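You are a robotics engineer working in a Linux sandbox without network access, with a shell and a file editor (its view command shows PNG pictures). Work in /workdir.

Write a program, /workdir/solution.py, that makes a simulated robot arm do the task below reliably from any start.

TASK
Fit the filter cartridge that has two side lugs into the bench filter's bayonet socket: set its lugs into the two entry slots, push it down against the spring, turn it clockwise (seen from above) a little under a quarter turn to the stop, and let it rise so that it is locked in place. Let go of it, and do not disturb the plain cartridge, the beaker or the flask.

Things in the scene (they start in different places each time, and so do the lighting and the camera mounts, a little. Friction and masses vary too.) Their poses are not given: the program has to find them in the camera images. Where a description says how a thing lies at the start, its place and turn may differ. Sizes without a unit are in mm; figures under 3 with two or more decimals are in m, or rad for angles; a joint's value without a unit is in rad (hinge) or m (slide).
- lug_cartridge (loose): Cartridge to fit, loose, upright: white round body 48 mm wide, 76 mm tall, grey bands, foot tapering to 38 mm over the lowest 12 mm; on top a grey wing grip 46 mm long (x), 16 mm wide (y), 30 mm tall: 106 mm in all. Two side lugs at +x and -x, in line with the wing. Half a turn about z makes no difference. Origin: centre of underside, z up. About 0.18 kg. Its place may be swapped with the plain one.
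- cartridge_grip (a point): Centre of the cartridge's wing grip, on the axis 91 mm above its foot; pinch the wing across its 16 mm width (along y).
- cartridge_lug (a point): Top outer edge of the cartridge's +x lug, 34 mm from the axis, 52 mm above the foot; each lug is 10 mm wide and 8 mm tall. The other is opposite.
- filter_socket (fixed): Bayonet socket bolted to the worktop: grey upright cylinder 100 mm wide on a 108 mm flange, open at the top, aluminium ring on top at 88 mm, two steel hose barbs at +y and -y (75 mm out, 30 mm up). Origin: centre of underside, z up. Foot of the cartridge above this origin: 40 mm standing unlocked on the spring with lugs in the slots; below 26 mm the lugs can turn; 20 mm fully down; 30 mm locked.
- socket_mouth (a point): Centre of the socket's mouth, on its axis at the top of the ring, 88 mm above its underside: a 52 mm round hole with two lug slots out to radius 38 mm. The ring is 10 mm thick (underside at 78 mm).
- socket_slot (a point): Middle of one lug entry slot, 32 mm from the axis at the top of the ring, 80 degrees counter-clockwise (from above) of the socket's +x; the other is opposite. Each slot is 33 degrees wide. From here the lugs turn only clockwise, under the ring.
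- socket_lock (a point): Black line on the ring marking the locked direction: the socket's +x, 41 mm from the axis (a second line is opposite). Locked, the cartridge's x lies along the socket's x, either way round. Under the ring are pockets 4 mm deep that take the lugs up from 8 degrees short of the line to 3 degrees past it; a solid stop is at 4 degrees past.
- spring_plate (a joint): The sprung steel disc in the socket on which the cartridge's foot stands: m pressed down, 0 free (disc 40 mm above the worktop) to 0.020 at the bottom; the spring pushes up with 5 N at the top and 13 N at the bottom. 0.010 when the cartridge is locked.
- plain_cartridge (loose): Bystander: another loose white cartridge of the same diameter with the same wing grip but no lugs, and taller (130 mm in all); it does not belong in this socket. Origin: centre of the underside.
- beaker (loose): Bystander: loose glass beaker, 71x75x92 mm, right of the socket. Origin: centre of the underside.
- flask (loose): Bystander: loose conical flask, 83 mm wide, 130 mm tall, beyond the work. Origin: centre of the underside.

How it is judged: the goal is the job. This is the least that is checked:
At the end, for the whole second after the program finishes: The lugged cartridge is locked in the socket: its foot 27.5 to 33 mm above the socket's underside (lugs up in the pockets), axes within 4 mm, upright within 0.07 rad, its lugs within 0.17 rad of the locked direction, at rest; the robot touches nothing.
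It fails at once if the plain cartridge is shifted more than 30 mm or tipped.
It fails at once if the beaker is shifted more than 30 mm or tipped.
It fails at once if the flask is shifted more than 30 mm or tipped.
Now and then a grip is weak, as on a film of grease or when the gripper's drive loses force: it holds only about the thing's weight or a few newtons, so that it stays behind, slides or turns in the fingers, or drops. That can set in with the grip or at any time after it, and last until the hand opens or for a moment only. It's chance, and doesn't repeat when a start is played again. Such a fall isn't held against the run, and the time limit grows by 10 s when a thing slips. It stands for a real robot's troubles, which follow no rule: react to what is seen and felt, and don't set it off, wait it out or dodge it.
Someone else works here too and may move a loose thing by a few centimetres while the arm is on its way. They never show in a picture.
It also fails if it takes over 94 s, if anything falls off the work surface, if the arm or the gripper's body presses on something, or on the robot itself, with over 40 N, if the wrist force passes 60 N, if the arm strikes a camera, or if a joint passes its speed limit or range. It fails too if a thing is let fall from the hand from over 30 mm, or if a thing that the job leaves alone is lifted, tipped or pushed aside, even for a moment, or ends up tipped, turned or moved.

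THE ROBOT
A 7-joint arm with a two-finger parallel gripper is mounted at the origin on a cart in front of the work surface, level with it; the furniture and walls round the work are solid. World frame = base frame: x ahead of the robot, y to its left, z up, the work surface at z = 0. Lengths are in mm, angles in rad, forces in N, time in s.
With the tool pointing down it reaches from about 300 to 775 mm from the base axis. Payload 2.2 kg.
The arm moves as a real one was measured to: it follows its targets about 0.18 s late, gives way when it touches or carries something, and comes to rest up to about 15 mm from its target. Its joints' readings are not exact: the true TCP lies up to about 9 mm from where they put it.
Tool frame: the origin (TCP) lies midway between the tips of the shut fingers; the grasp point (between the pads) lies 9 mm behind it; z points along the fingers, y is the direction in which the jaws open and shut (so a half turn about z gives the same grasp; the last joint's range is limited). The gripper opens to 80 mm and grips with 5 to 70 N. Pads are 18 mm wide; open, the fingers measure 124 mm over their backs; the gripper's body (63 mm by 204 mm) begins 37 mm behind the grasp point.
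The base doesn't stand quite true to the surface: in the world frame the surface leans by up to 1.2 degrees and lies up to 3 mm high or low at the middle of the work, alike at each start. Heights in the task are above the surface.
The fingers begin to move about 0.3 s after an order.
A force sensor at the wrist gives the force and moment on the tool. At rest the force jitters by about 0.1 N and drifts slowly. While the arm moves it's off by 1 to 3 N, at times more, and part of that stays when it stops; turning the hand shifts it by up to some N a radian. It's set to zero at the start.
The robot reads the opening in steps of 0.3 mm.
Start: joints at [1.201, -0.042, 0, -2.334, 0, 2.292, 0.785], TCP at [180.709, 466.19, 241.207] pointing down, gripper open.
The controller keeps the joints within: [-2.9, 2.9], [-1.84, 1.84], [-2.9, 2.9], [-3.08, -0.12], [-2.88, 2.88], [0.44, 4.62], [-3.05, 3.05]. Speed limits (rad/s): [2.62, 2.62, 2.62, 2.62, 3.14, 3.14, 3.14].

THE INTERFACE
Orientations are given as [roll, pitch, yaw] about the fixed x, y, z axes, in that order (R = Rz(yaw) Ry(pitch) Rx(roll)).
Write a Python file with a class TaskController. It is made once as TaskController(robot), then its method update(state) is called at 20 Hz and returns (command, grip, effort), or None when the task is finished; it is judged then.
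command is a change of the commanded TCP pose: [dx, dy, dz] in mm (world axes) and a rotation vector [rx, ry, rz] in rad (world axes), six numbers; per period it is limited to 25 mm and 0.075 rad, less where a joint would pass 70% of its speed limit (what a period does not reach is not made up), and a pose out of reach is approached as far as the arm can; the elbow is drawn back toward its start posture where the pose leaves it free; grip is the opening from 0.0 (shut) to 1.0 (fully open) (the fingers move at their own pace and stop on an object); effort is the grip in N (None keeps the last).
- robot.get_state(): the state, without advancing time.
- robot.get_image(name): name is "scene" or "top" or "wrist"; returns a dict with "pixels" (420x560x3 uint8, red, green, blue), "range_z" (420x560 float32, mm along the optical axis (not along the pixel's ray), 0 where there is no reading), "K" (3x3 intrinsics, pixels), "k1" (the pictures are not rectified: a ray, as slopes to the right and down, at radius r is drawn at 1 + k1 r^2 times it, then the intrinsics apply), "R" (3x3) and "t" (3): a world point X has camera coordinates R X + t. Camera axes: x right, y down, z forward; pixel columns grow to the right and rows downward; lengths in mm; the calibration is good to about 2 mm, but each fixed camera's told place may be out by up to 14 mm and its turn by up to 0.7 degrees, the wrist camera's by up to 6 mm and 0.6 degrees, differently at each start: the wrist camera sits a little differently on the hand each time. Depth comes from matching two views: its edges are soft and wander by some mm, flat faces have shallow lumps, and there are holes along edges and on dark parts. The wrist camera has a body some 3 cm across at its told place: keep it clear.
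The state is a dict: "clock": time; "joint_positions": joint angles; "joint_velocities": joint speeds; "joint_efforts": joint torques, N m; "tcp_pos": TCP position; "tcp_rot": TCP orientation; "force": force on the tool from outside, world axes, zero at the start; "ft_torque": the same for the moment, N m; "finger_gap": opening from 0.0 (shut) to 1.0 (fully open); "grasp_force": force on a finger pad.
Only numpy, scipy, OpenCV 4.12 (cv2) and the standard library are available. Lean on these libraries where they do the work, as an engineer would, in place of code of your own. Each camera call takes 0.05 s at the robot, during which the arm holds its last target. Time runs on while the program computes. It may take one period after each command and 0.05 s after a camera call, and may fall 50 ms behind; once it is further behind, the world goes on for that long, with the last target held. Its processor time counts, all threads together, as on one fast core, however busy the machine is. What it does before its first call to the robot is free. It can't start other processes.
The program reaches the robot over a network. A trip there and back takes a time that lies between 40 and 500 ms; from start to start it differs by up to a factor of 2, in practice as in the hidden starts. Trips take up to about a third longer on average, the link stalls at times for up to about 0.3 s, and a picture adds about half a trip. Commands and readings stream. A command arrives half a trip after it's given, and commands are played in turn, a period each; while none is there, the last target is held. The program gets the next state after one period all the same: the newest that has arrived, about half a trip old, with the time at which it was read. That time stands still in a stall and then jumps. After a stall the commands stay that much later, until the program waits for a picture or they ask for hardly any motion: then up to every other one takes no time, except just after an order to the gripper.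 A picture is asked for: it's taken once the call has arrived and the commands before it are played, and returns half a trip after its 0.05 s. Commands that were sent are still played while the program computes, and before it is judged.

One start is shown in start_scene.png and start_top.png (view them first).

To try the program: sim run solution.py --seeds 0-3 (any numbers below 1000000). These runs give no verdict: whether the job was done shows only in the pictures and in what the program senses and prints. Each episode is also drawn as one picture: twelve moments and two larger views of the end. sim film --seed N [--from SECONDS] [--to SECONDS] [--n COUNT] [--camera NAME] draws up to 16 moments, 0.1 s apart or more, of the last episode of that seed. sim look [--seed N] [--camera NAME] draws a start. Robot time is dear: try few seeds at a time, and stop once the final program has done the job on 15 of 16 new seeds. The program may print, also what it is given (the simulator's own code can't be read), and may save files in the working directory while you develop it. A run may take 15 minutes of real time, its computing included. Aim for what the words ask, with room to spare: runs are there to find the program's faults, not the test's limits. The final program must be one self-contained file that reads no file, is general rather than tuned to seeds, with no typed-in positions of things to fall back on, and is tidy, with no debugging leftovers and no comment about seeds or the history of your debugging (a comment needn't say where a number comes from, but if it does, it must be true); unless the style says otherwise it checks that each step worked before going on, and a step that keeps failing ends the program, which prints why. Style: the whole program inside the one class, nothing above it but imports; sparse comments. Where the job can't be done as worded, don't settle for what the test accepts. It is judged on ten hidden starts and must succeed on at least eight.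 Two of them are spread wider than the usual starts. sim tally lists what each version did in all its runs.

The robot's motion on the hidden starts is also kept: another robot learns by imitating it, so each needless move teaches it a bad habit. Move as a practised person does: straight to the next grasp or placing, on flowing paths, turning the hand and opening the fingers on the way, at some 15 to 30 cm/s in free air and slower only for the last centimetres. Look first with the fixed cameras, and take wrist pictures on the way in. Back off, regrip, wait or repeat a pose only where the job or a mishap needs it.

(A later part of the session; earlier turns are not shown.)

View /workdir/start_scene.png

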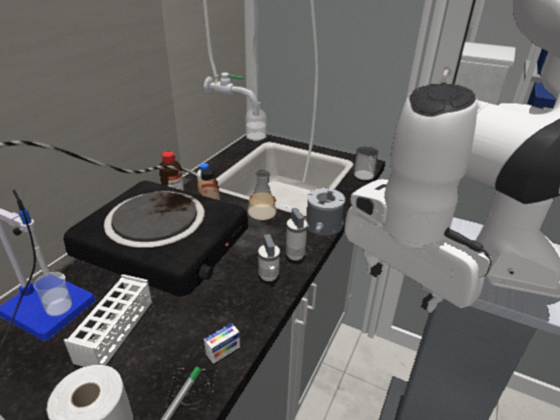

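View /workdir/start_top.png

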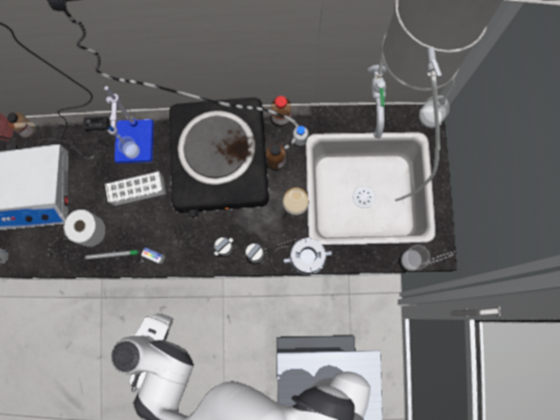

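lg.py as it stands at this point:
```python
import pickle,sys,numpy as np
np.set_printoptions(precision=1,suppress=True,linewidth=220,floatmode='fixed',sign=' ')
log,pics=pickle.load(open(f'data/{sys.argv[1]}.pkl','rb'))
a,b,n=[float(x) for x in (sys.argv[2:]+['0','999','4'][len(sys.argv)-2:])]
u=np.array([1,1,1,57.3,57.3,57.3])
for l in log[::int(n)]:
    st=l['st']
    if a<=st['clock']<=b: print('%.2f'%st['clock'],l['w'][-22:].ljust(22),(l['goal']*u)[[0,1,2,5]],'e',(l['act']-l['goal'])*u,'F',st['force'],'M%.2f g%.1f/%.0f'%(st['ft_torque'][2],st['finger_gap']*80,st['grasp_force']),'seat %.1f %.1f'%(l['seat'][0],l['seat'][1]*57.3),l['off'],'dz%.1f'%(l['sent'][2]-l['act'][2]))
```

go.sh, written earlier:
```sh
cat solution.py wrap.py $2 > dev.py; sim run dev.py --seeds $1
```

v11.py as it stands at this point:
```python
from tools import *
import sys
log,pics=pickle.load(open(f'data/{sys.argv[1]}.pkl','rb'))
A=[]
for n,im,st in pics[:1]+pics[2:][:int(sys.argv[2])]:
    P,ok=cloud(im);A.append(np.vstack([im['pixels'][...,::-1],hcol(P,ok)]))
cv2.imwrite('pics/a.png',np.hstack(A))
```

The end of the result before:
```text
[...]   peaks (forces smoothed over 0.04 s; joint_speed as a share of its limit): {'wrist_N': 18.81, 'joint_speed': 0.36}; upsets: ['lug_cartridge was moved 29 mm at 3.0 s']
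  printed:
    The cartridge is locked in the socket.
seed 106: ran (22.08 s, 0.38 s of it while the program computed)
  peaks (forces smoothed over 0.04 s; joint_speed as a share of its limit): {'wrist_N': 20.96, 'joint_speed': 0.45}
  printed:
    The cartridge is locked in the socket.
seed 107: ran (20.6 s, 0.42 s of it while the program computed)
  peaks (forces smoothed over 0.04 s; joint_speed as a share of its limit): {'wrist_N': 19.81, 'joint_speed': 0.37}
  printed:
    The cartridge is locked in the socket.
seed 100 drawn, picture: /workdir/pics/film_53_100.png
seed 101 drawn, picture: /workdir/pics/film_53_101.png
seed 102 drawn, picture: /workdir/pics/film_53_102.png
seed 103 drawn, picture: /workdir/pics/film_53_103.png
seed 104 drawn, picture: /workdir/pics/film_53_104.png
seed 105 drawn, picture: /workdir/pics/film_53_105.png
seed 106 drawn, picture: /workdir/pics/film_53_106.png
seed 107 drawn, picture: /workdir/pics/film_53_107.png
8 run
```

```bash
cd /workdir; sim film --seed 103 --from 14 --to 21.5 --n 16 --camera wrist; bash go.sh 103 | cut -c1-200; ls -t pics | head -3
```

```text
picture: /workdir/pics/part_0_103.png
seed 103: ran (21.69 s, 0.56 s of it while the program computed)
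  peaks (forces smoothed over 0.04 s; joint_speed as a share of its limit): {'wrist_N': 21.91, 'joint_speed': 0.37}; upsets: ['lug_cartridge was moved 18 mm at 2.8 s']
  printed:
    3.8 seen [485.5 297.    3.4  -1.8   0.9  70.2] exp [484. 348.   0.] 
    6.6 picked err in tool [ 1.8  2.3 81.6] sock guess [456.  -60.    3.4 164. ]
    11.2 press socket [450.3 -59.8   5.4   1.6   1.2 163. ] held [  3.3   0.2 -82.2   0.    0.1   0. ]
    13.4 pressed foot 19.7 load 14.3 [-2.   0.5 12.8]
    17.6 release seat [28.3 -3.8] maxM 0.48 [-5.6 -0.1  6.6]
    20.0 seen [449.8 -59.7  35.4   1.4   1.  159.9] exp [450.8 -54.4  39.2] seat 30.0 -3.9 off [-1.6  0.7]
    The cartridge is locked in the socket.
    r150870
seed 103 drawn, picture: /workdir/pics/film_54_103.png
1 run
film_54_103.png
part_0_103.png
film_53_107.png
```

View /workdir/pics/part_0_103.png

```bash
cd /workdir; python3 lg.py r150870 14.5 19 2 | cut -c1-190
```

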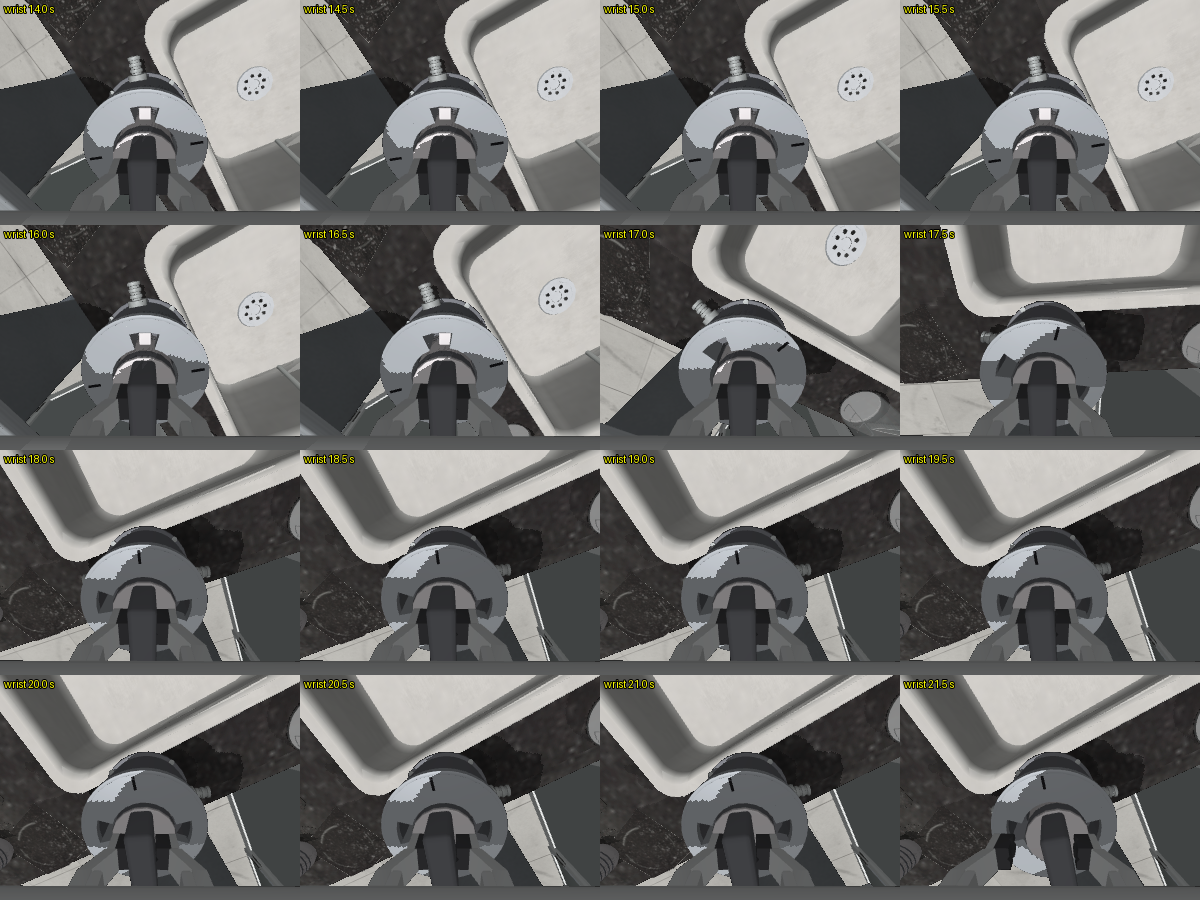

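```text
14.59 urn_and_rise:207/glide [446.9 -57.4 107.6  18.7] e [-0.1 -0.6 -0.3 -0.0 -0.0 39.1] F [-0.5  2.5 11.9] M0.07 g15.6/60 seat 19.7 74.8 [ 1.1 -1.1] dz-22.0
14.69 urn_and_rise:207/glide [446.8 -57.0 107.6  11.8] e [ 0.1 -0.8 -0.3  0.0 -0.0 42.5] F [-0.2  3.1 12.1] M0.06 g15.6/60 seat 19.7 71.3 [ 0.9 -1.3] dz-22.0
14.78 urn_and_rise:207/glide [446.6 -56.7 107.6   5.1] e [ 0.3 -0.8 -0.3  0.1 -0.0 45.1] F [-1.4  2.8 12.3] M0.07 g15.6/60 seat 19.7 67.3 [ 0.8 -1.7] dz-22.0
14.84 urn_and_rise:207/glide [446.5 -56.4 107.6  -1.2] e [ 0.4 -0.8 -0.3  0.2 -0.0 48.6] F [-2.1  1.5 11.9] M0.03 g15.6/60 seat 19.7 64.4 [ 0.7 -2.0] dz-22.0
14.99 urn_and_rise:207/glide [446.4 -56.1 107.5  -7.0] e [ 0.5 -0.3 -0.3  0.3 -0.0 45.9] F [-2.2  2.1 15.2] M0.05 g15.6/60 seat 19.7 55.9 [ 0.5 -2.6] dz-22.0
15.07 urn_and_rise:207/glide [446.3 -55.8 107.5 -12.1] e [ 0.6 -0.1 -0.3  0.3 -0.0 46.3] F [-3.2  2.3 17.0] M0.05 g15.6/60 seat 19.7 51.2 [ 0.4 -3.0] dz-22.0
15.20 urn_and_rise:207/glide [446.2 -55.6 107.5 -16.4] e [ 0.6  0.5 -0.4  0.4 -0.0 41.9] F [-7.4  2.0 20.5] M0.06 g15.6/60 seat 19.6 42.5 [ 0.5 -3.5] dz-21.9
15.30 urn_and_rise:207/glide [446.1 -55.5 107.5 -19.9] e [ 0.4  0.6 -0.4  0.4  0.0 38.6] F [-6.5  2.5 20.4] M0.07 g15.6/60 seat 19.7 35.8 [ 0.5 -3.4] dz-21.9
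15.40 urn_and_rise:207/glide [446.1 -55.3 107.5 -22.4] e [ 0.3  1.0 -0.4  0.4  0.0 34.5] F [-6.7  2.1 20.9] M0.05 g15.6/60 seat 19.7 29.1 [ 0.6 -3.6] dz-21.8
15.47 urn_and_rise:207/glide [446.0 -55.2 107.5 -24.1] e [ 0.3  1.1 -0.4  0.4  0.0 31.9] F [-7.1  2.5 21.3] M0.04 g15.6/60 seat 19.7 24.8 [ 0.6 -3.6] dz-21.8
15.55 urn_and_rise:207/glide [446.0 -55.2 107.5 -25.1] e [ 0.3  1.5 -0.4  0.5  0.0 27.7] F [-6.9  2.7 19.8] M0.04 g15.6/60 seat 19.7 19.6 [ 0.6 -3.7] dz-21.8
15.70 urn_and_rise:207/glide [446.0 -55.2 107.5 -25.5] e [ 0.3  2.1 -0.3  0.5  0.0 19.7] F [-5.5  2.1 18.3] M0.02 g15.6/60 seat 19.7 11.2 [ 0.7 -3.8] dz-21.8
15.78 urn_and_rise:207/glide [446.0 -55.2 107.5 -25.6] e [ 0.2  2.2 -0.3  0.4  0.0 16.1] F [-4.6  1.5 17.7] M0.01 g15.6/60 seat 19.7 7.5 [ 0.7 -3.7] dz-21.8
15.88 turn_and_rise:213      [446.0 -55.2 107.5 -25.6] e [ 0.2  2.4 -0.3  0.4  0.0 11.9] F [-4.8  2.3 17.2] M0.03 g15.6/60 seat 19.7 3.3 [ 0.7 -3.6] dz-21.8
16.00 turn_and_rise:213      [446.0 -55.2 107.5 -25.6] e [ 0.3  2.8 -0.3  0.4  0.0  7.8] F [-3.1  1.3 14.9] M0.01 g15.6/60 seat 19.8 -0.8 [ 0.7 -3.7] dz-21.8
16.10 turn_and_rise:213      [446.0 -55.2 107.5 -25.6] e [ 0.3  2.9 -0.3  0.4  0.0  5.5] F [-3.3  2.1 14.9] M0.02 g15.6/60 seat 19.8 -3.1 [ 0.7 -3.7] dz-21.8
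16.18 turn_and_rise:213      [446.0 -55.2 107.5 -25.6] e [ 0.3  2.9 -0.3  0.4  0.0  4.1] F [-3.9  1.6 15.1] M0.02 g15.6/60 seat 19.8 -4.5 [ 0.7 -3.6] dz-21.8
16.28 turn_and_rise:213      [446.0 -55.2 107.5 -25.6] e [ 0.3  2.9 -0.3  0.4  0.0  3.2] F [-3.4  1.1 15.4] M0.28 g15.6/60 seat 19.8 -5.4 [ 0.7 -3.5] dz-21.8
16.39 urn_and_rise:221/glide [446.0 -55.2 107.6 -25.5] e [ 0.3  2.9 -0.5  0.4  0.0  2.9] F [-3.6  1.1 15.6] M0.39 g15.6/60 seat 19.8 -5.6 [ 0.7 -3.5] dz-18.1
16.49 urn_and_rise:221/glide [446.0 -55.2 108.4 -25.1] e [ 0.3  2.9 -1.2  0.4  0.0  2.4] F [-3.5  1.1 15.4] M0.42 g15.6/60 seat 19.8 -5.7 [ 0.7 -3.5] dz-13.8
16.59 urn_and_rise:221/glide [446.0 -55.2 110.0 -24.1] e [ 0.3  2.9 -2.8  0.4  0.0  1.5] F [-3.3  1.3 15.3] M0.43 g15.6/60 seat 19.8 -5.7 [ 0.7 -3.5] dz-8.7
16.68 urn_and_rise:221/glide [445.9 -55.2 112.2 -22.9] e [ 0.4  2.9 -5.0  0.4  0.0  0.2] F [-3.8  0.5 15.6] M0.43 g15.6/60 seat 19.8 -5.7 [ 0.7 -3.5] dz-2.9
16.78 urn_and_rise:221/glide [445.9 -55.2 114.6 -21.5] e [ 0.4  2.9 -7.5  0.4  0.0 -1.2] F [-4.0  0.6 16.8] M0.45 g15.6/60 seat 19.7 -5.7 [ 0.8 -3.6] dz3.1
16.89 urn_and_rise:221/glide [445.8 -55.2 116.8 -20.2] e [ 0.5  2.9 -9.7  0.4  0.0 -2.5] F [-4.4  0.8 17.5] M0.46 g15.6/60 seat 19.7 -5.7 [ 0.8 -3.6] dz7.5
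16.98 urn_and_rise:221/glide [445.8 -55.2 118.4 -19.3] e [  0.5   2.9 -11.2   0.5   0.0  -3.4] F [-3.7  0.5 15.5] M0.48 g15.6/60 seat 19.8 -5.8 [ 0.8 -3.6] dz9.1
17.10 urn_and_rise:221/glide [445.8 -55.2 119.1 -18.9] e [  0.6   2.9 -11.9   0.5   0.0  -3.9] F [-3.2  0.3 11.3] M0.47 g15.6/60 seat 19.8 -5.8 [ 0.7 -3.7] dz9.7
17.17 urn_and_rise:221/glide [445.7 -55.2 119.3 -18.8] e [  0.6   2.9 -11.9   0.5  -0.0  -4.0] F [-2.8 -0.3  9.1] M0.48 g15.6/60 seat 19.9 -5.8 [ 0.7 -3.7] dz9.8
17.25 turn_and_rise:222/wait [445.7 -55.2 119.3 -18.8] e [  0.7   2.9 -11.8   0.5  -0.0  -3.8] F [-2.8 -0.4  6.3] M0.38 g15.6/60 seat 20.0 -5.7 [ 0.6 -3.7] dz9.7
17.40 turn_and_rise:222/wait [445.7 -55.2 119.3 -18.8] e [  0.9   2.9 -10.1   0.5  -0.1  -3.2] F [-6.4  0.0  6.9] M0.06 g15.6/60 seat 21.7 -5.0 [ 0.3 -3.8] dz8.0
17.49 turn_and_rise:222/wait [445.7 -55.2 119.3 -18.8] e [ 0.9  2.8 -7.1  0.5 -0.1 -2.6] F [-5.8  0.4  7.2] M-0.04 g15.6/60 seat 24.8 -4.4 [ 0.2 -3.8] dz4.9
17.59 lease:698/release/wait [445.7 -55.2 119.3 -18.8] e [ 0.8  2.8 -3.5  0.6 -0.2 -1.9] F [-5.6 -0.1  6.6] M-0.06 g15.6/60 seat 28.3 -3.8 [ 0.1 -3.8] dz1.3
17.65 lease:698/release/wait [445.7 -55.2 119.3 -18.8] e [ 0.8  2.8 -2.1  0.6 -0.2 -1.6] F [-5.2  0.2  6.1] M-0.06 g15.6/60 seat 29.8 -3.4 [ 0.0 -3.8] dz-0.2
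17.79 lease:698/release/wait [445.7 -55.2 119.3 -18.8] e [ 0.7  2.6 -1.9  0.7 -0.2 -1.2] F [-2.5 -0.4  2.7] M-0.09 g15.6/60 seat 30.0 -3.0 [ 0.1 -3.7] dz-0.4
17.83 lease:698/release/wait [445.7 -55.2 119.3 -18.8] e [ 0.6  2.6 -1.9  0.7 -0.2 -1.1] F [-2.9  0.0  3.3] M-0.09 g15.6/60 seat 30.0 -3.0 [ 0.2 -3.7] dz-0.4
18.00 lease:698/release/wait [445.7 -55.2 119.3 -18.8] e [ 0.6  2.6 -1.9  0.7 -0.2 -1.0] F [-3.2 -0.1  4.7] M-0.09 g15.6/60 seat 29.9 -2.9 [ 0.2 -3.7] dz-0.3
18.10 lease:698/release/wait [445.7 -55.2 119.3 -18.8] e [ 0.6  2.6 -1.9  0.7 -0.2 -1.0] F [-3.2 -0.4  5.1] M-0.08 g15.6/60 seat 29.9 -2.8 [ 0.2 -3.7] dz-0.3
18.15 lease:698/release/wait [445.7 -55.2 119.3 -18.8] e [ 0.6  2.6 -1.9  0.7 -0.2 -1.0] F [-3.4 -0.1  4.9] M-0.08 g15.6/60 seat 29.9 -2.8 [ 0.2 -3.7] dz-0.3
18.15 lease:698/release/wait [445.7 -55.2 119.3 -18.8] e [ 0.6  2.6 -1.9  0.7 -0.2 -1.0] F [-3.4 -0.1  4.9] M-0.08 g15.6/60 seat 29.9 -2.8 [ 0.2 -3.7] dz-0.3
18.38 lease:698/release/wait [445.7 -55.2 119.3 -18.8] e [ 0.6  2.8 -1.9  0.7 -0.2 -0.9] F [-0.6 -0.2 -0.7] M-0.04 g18.2/0 seat 29.9 -2.8 [ 0.2 -3.9] dz-0.3
18.50 pect:686/inspect/glide [445.7 -55.2 120.6 -18.8] e [ 0.6  2.8 -3.3  0.7 -0.2 -0.9] F [-0.8 -0.7  0.1] M-0.03 g28.8/0 seat 29.9 -2.7 [ 0.3 -3.9] dz3.8
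18.59 pect:686/inspect/glide [445.7 -55.2 127.7 -18.8] e [  0.6   2.7 -10.4   0.7  -0.2  -0.9] F [-1.0 -0.8 -0.3] M-0.02 g37.7/0 seat 29.9 -2.7 [ 0.2 -3.8] dz13.3
18.69 pect:686/inspect/glide [445.7 -55.2 141.6 -18.8] e [  0.6   2.5 -24.3   0.7  -0.2  -0.9] F [-0.8 -0.2  0.4] M-0.03 g43.2/0 seat 29.9 -2.7 [ 0.2 -3.7] dz28.1
18.77 pect:686/inspect/glide [445.8 -55.2 159.9 -18.8] e [  0.6   2.5 -42.6   0.7  -0.2  -0.9] F [-0.8 -0.6  0.1] M-0.02 g43.8/0 seat 29.9 -2.7 [ 0.2 -3.6] dz46.6
18.89 pect:686/inspect/glide [445.9 -55.0 178.1 -18.8] e [  0.4   2.3 -60.9   0.7  -0.2  -0.9] F [-0.8 -0.6  0.2] M-0.03 g44.1/0 seat 29.8 -2.7 [ 0.2 -3.7] dz65.0
18.98 pect:686/inspect/glide [446.5 -54.3 192.1 -18.8] e [ -0.2   1.7 -74.8   0.7  -0.2  -0.9] F [-0.9 -0.5  0.1] M-0.03 g44.1/0 seat 29.8 -2.7 [ 0.3 -3.7] dz79.0
```

```bash
cd /workdir; sim run solution.py --seeds 108-115 | cut -c1-220
cat > f_mid.py <<'E'
_gl=TaskController.glide
def _g(s,target,*a,**k):
    if s.in_contact and not hasattr(s,'once') and s.goal[5]-target[5]>1:
        s.once=1; yield from _gl(s,(s.goal+target)/2); yield from s.wait(lambda:False,1); raise s.Mishap('injected')
    return (yield from _gl(s,target,*a,**k))
TaskController.glide=_g
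E
bash go.sh 40 f_mid.py | cut -c1-200
```

```text
seed 108: ran (20.49 s, 0.42 s of it while the program computed)
  peaks (forces smoothed over 0.04 s; joint_speed as a share of its limit): {'wrist_N': 18.89, 'joint_speed': 0.46}; upsets: ['lug_cartridge was moved 27 mm at 2.5 s']
  printed:
    The cartridge is locked in the socket.
seed 109: ran (21.81 s, 0.41 s of it while the program computed)
  peaks (forces smoothed over 0.04 s; joint_speed as a share of its limit): {'wrist_N': 21.36, 'joint_speed': 0.47}
  printed:
    The cartridge is locked in the socket.
seed 110: ran (22.5 s, 0.48 s of it while the program computed)
  peaks (forces smoothed over 0.04 s; joint_speed as a share of its limit): {'wrist_N': 17.53, 'joint_speed': 0.4}
  printed:
    The cartridge is locked in the socket.
seed 111: ran (22.01 s, 0.45 s of it while the program computed)
  peaks (forces smoothed over 0.04 s; joint_speed as a share of its limit): {'wrist_N': 16.6, 'joint_speed': 0.53}
  printed:
    The cartridge is locked in the socket.
seed 112: ran (21.62 s, 0.44 s of it while the program computed)
  peaks (forces smoothed over 0.04 s; joint_speed as a share of its limit): {'wrist_N': 19.09, 'joint_speed': 0.36}
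  printed:
    The cartridge is locked in the socket.
seed 113: ran (21.24 s, 0.42 s of it while the program computed)
  peaks (forces smoothed over 0.04 s; joint_speed as a share of its limit): {'wrist_N': 18.15, 'joint_speed': 0.41}
  printed:
    The cartridge is locked in the socket.
seed 114: ran (19.83 s, 0.42 s of it while the program computed)
  peaks (forces smoothed over 0.04 s; joint_speed as a share of its limit): {'wrist_N': 21.08, 'joint_speed': 0.53}
  printed:
    The cartridge is locked in the socket.
seed 115: ran (22.15 s, 0.37 s of it while the program computed)
  peaks (forces smoothed over 0.04 s; joint_speed as a share of its limit): {'wrist_N': 20.25, 'joint_speed': 0.39}
  printed:
    The cartridge is locked in the socket.
seed 108 drawn, picture: /workdir/pics/film_62_108.png
seed 109 drawn, picture: /workdir/pics/film_62_109.png
seed 110 drawn, picture: /workdir/pics/film_62_110.png
seed 111 drawn, picture: /workdir/pics/film_62_111.png
seed 112 drawn, picture: /workdir/pics/film_62_112.png
seed 113 drawn, picture: /workdir/pics/film_62_113.png
seed 114 drawn, picture: /workdir/pics/film_62_114.png
seed 115 drawn, picture: /workdir/pics/film_62_115.png
8 run
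seed 40: ran (26.07 s, 0.67 s of it while the program computed)
  peaks (forces smoothed over 0.04 s; joint_speed as a share of its limit): {'wrist_N': 16.37, 'joint_speed': 0.36}
  printed:
    3.8 seen [454.9 214.2   3.1  -0.5   1.6 102.4] exp [436. 208.   0.] 
    6.5 picked err in tool [-1.   2.7 84.7] sock guess [456.   16.    3.1 156. ]
    9.5 press socket [460.8   9.    5.4   1.3   0.9 157.9] held [  0.9  -0.7 -84.5  -0.    0.5  -0. ]
    11.7 pressed foot 19.1 load 17.4 [-1.4  0.6 15.7]
    Trying again: injected
    13.9 release seat [19.1 37.8] maxM 0.07 [-0.9  1.7 12. ]
    16.0 seen [ 460.2    9.9   31.1    1.5    0.2 -164.6] exp [459.4  12.2  40.6] seat 25.8 37.6 off [-0.1  0.6]
    18.4 picked err in tool [ 2.4 -0.5 82. ] sock guess [460.5   9.8   5.2 157.8]
    18.4 press socket [460.5   9.8   5.2   1.1   0.9 157.8] held [  2.4   0.  -82.    0.    0.    0. ]
    19.5 pressed foot 19.6 load 14.5 [-2.1  1.1 13.9]
    22.2 release seat [28.3 -4. ] maxM 0.76 [-3.5  0.8  5.8]
    24.5 seen [462.6  11.2  35.1   0.8   1.2 154.9] exp [461.4  12.9  40.6] seat 29.8 -3.8 off [-1.7 -0.9]
    The cartridge is locked in the socket.
    r128548
seed 40 drawn, picture: /workdir/pics/film_63_40.png
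1 run
```

```bash
cd /workdir; python3 - <<'E'
import cv2,numpy as np
T=[]
for s in range(100,116):
    im=cv2.imread(f'pics/film_{53 if s<108 else 62}_{s}.png')
    w=cv2.resize(im[800:1020,180:400],(200,200));cv2.putText(w,str(s),(3,15),0,.5,(0,255,255))
    a=im[70:170,110:210];b=im[450+70:450+170,900+110:900+210]
    T.append(np.hstack([w]+[cv2.resize(x,(200,200),interpolation=cv2.INTER_CUBIC) for x in (a,b)]))
T+= [T[0]*0]*2
cv2.imwrite('pics/a.png',np.vstack([np.hstack(T[i:i+3]) for i in range(0,18,3)]))
E
sim tally | tail -25; awk 'length>120' solution.py; grep -n "#" solution.py
```

View /workdir/pics/a.png

```text
versions 1-3: 12 runs
version 4, dev.py: 6 runs, on seeds 2-7; peak wrist force 26 N, highest fall 0 mm, largest shift of a thing to be left alone 0 mm
version 5, probe2.py: 2 runs, on seeds 20-21; peak wrist force 2 N, highest fall 0 mm, largest shift of a thing to be left alone 0 mm
version 6, dev.py: 6 runs, on seeds 5-10; peak wrist force 24 N, highest fall 0 mm, largest shift of a thing to be left alone 0 mm
version 7, dev.py: 12 runs, on seeds 11-22; peak wrist force 23 N, highest fall 0 mm, largest shift of a thing to be left alone 0 mm
version 8, dev.py: 1 runs, on seeds 30; peak wrist force 22 N, highest fall 0 mm, largest shift of a thing to be left alone 0 mm
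version 9, dev.py: 1 runs, on seeds 31; peak wrist force 23 N, highest fall 0 mm, largest shift of a thing to be left alone 0 mm
version 10, dev.py: 1 runs, on seeds 32; peak wrist force 41 N, highest fall 0 mm, largest shift of a thing to be left alone 0 mm
version 11, dev.py: 1 runs, on seeds 33; peak wrist force 22 N, highest fall 0 mm, largest shift of a thing to be left alone 0 mm
version 12, dev.py: 3 runs, on seeds 34-36; peak wrist force 3 N, highest fall 90 mm, largest shift of a thing to be left alone 0 mm
version 13, solution.py as it stands: 16 runs, on seeds 100-115; peak wrist force 22 N, highest fall 0 mm, largest shift of a thing to be left alone 0 mm
version 14, dev.py: 1 runs, on seeds 103; peak wrist force 22 N, highest fall 0 mm, largest shift of a thing to be left alone 0 mm
version 15, dev.py: 1 runs, on seeds 40; peak wrist force 16 N, highest fall 0 mm, largest shift of a thing to be left alone 0 mm
29:    # Modified DH parameters of the arm: a, d and alpha in quarter turns.
31:    # The arm modelled as springs with joint friction, in N, mm and rad.
73:    # ---- The job ----
118:        # Beside something tall, pinch higher up so that the gripper's body clears it, and open less.
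218:        # The pockets end just before the stop, so ease back a little while rising.
237:    # ---- Senses and checks ----
267:    # ---- Motion ----
278:            # Readings are late by an uncertain time: only what no recent goal explains counts as error.
351:    # ---- Pictures ----
378:        # The hose barbs show as two opposite ridges round the socket.
547:        # Each pixel's ray either ends on the ring's plane, passes through it or is hidden before it.
582:    # ---- Geometry ----
```

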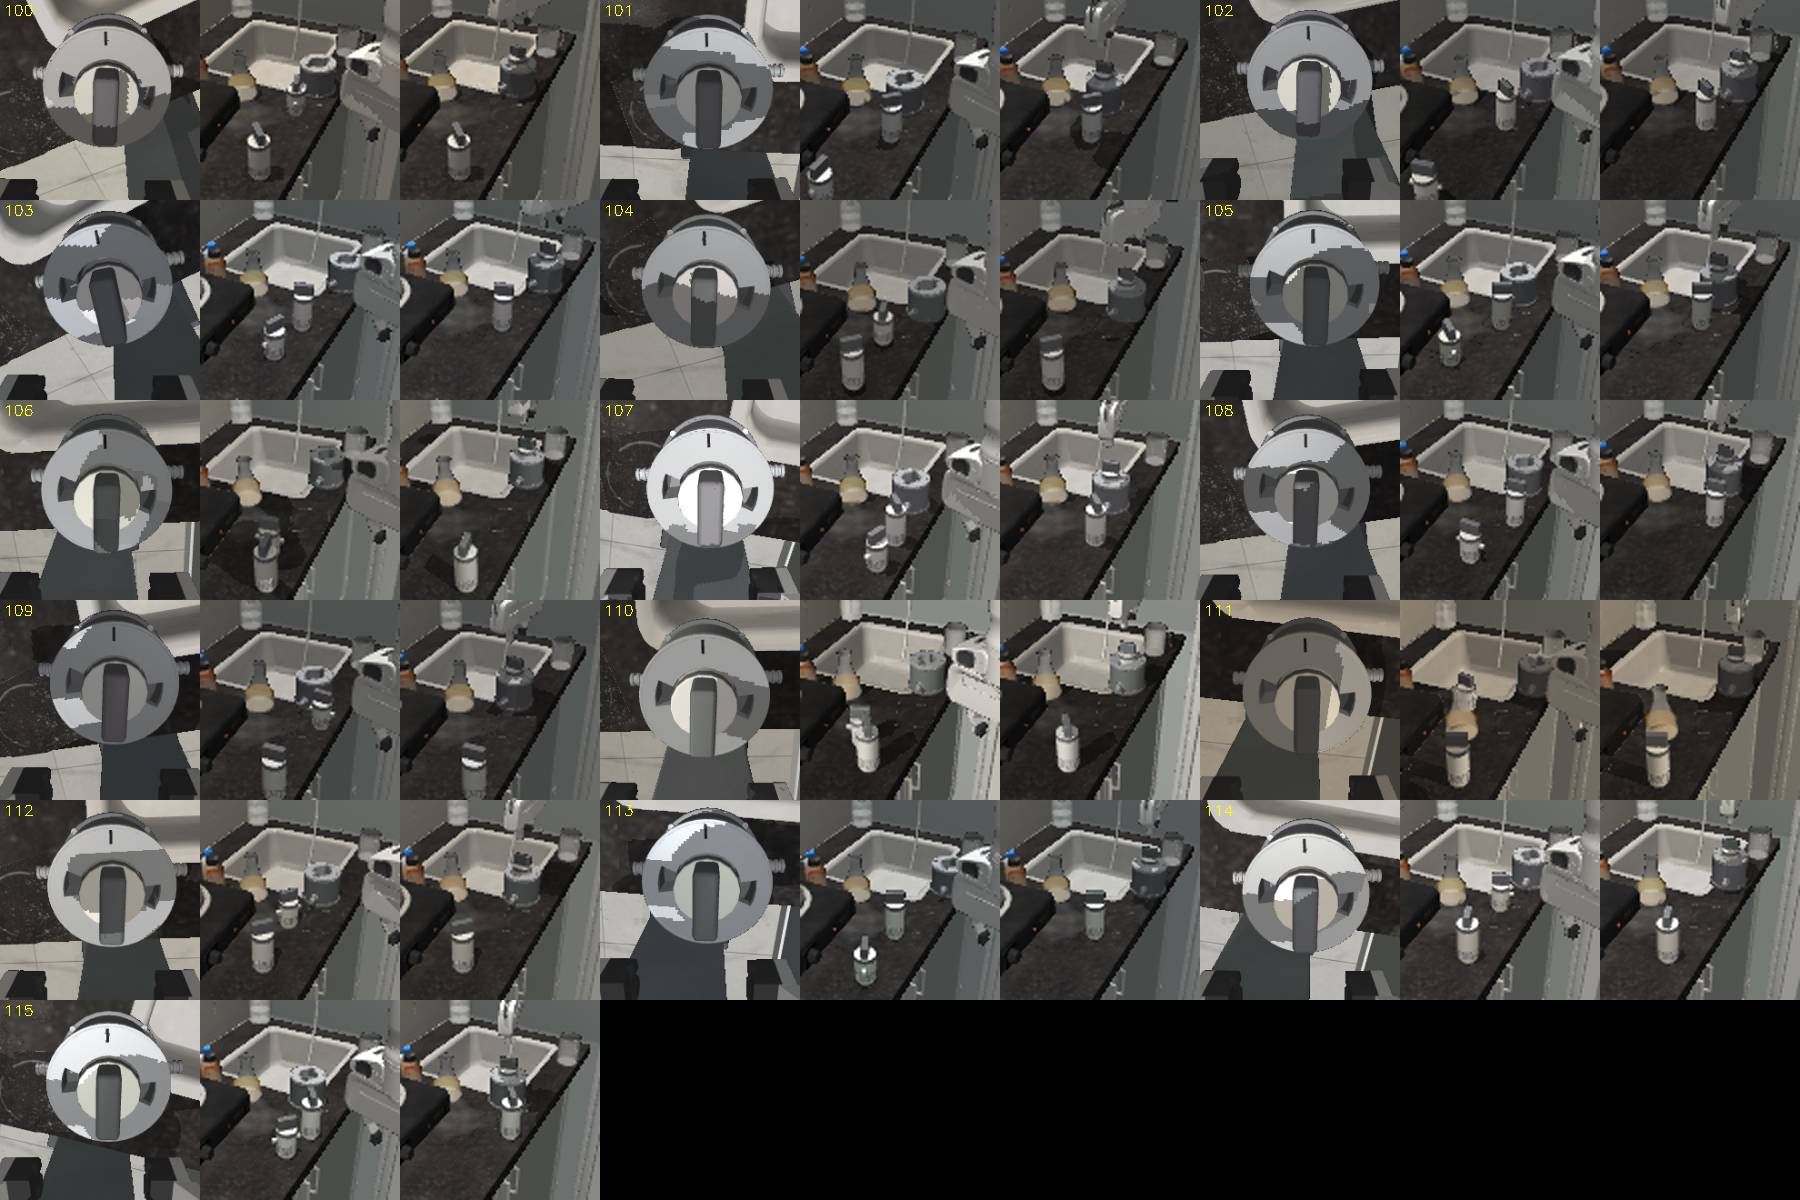

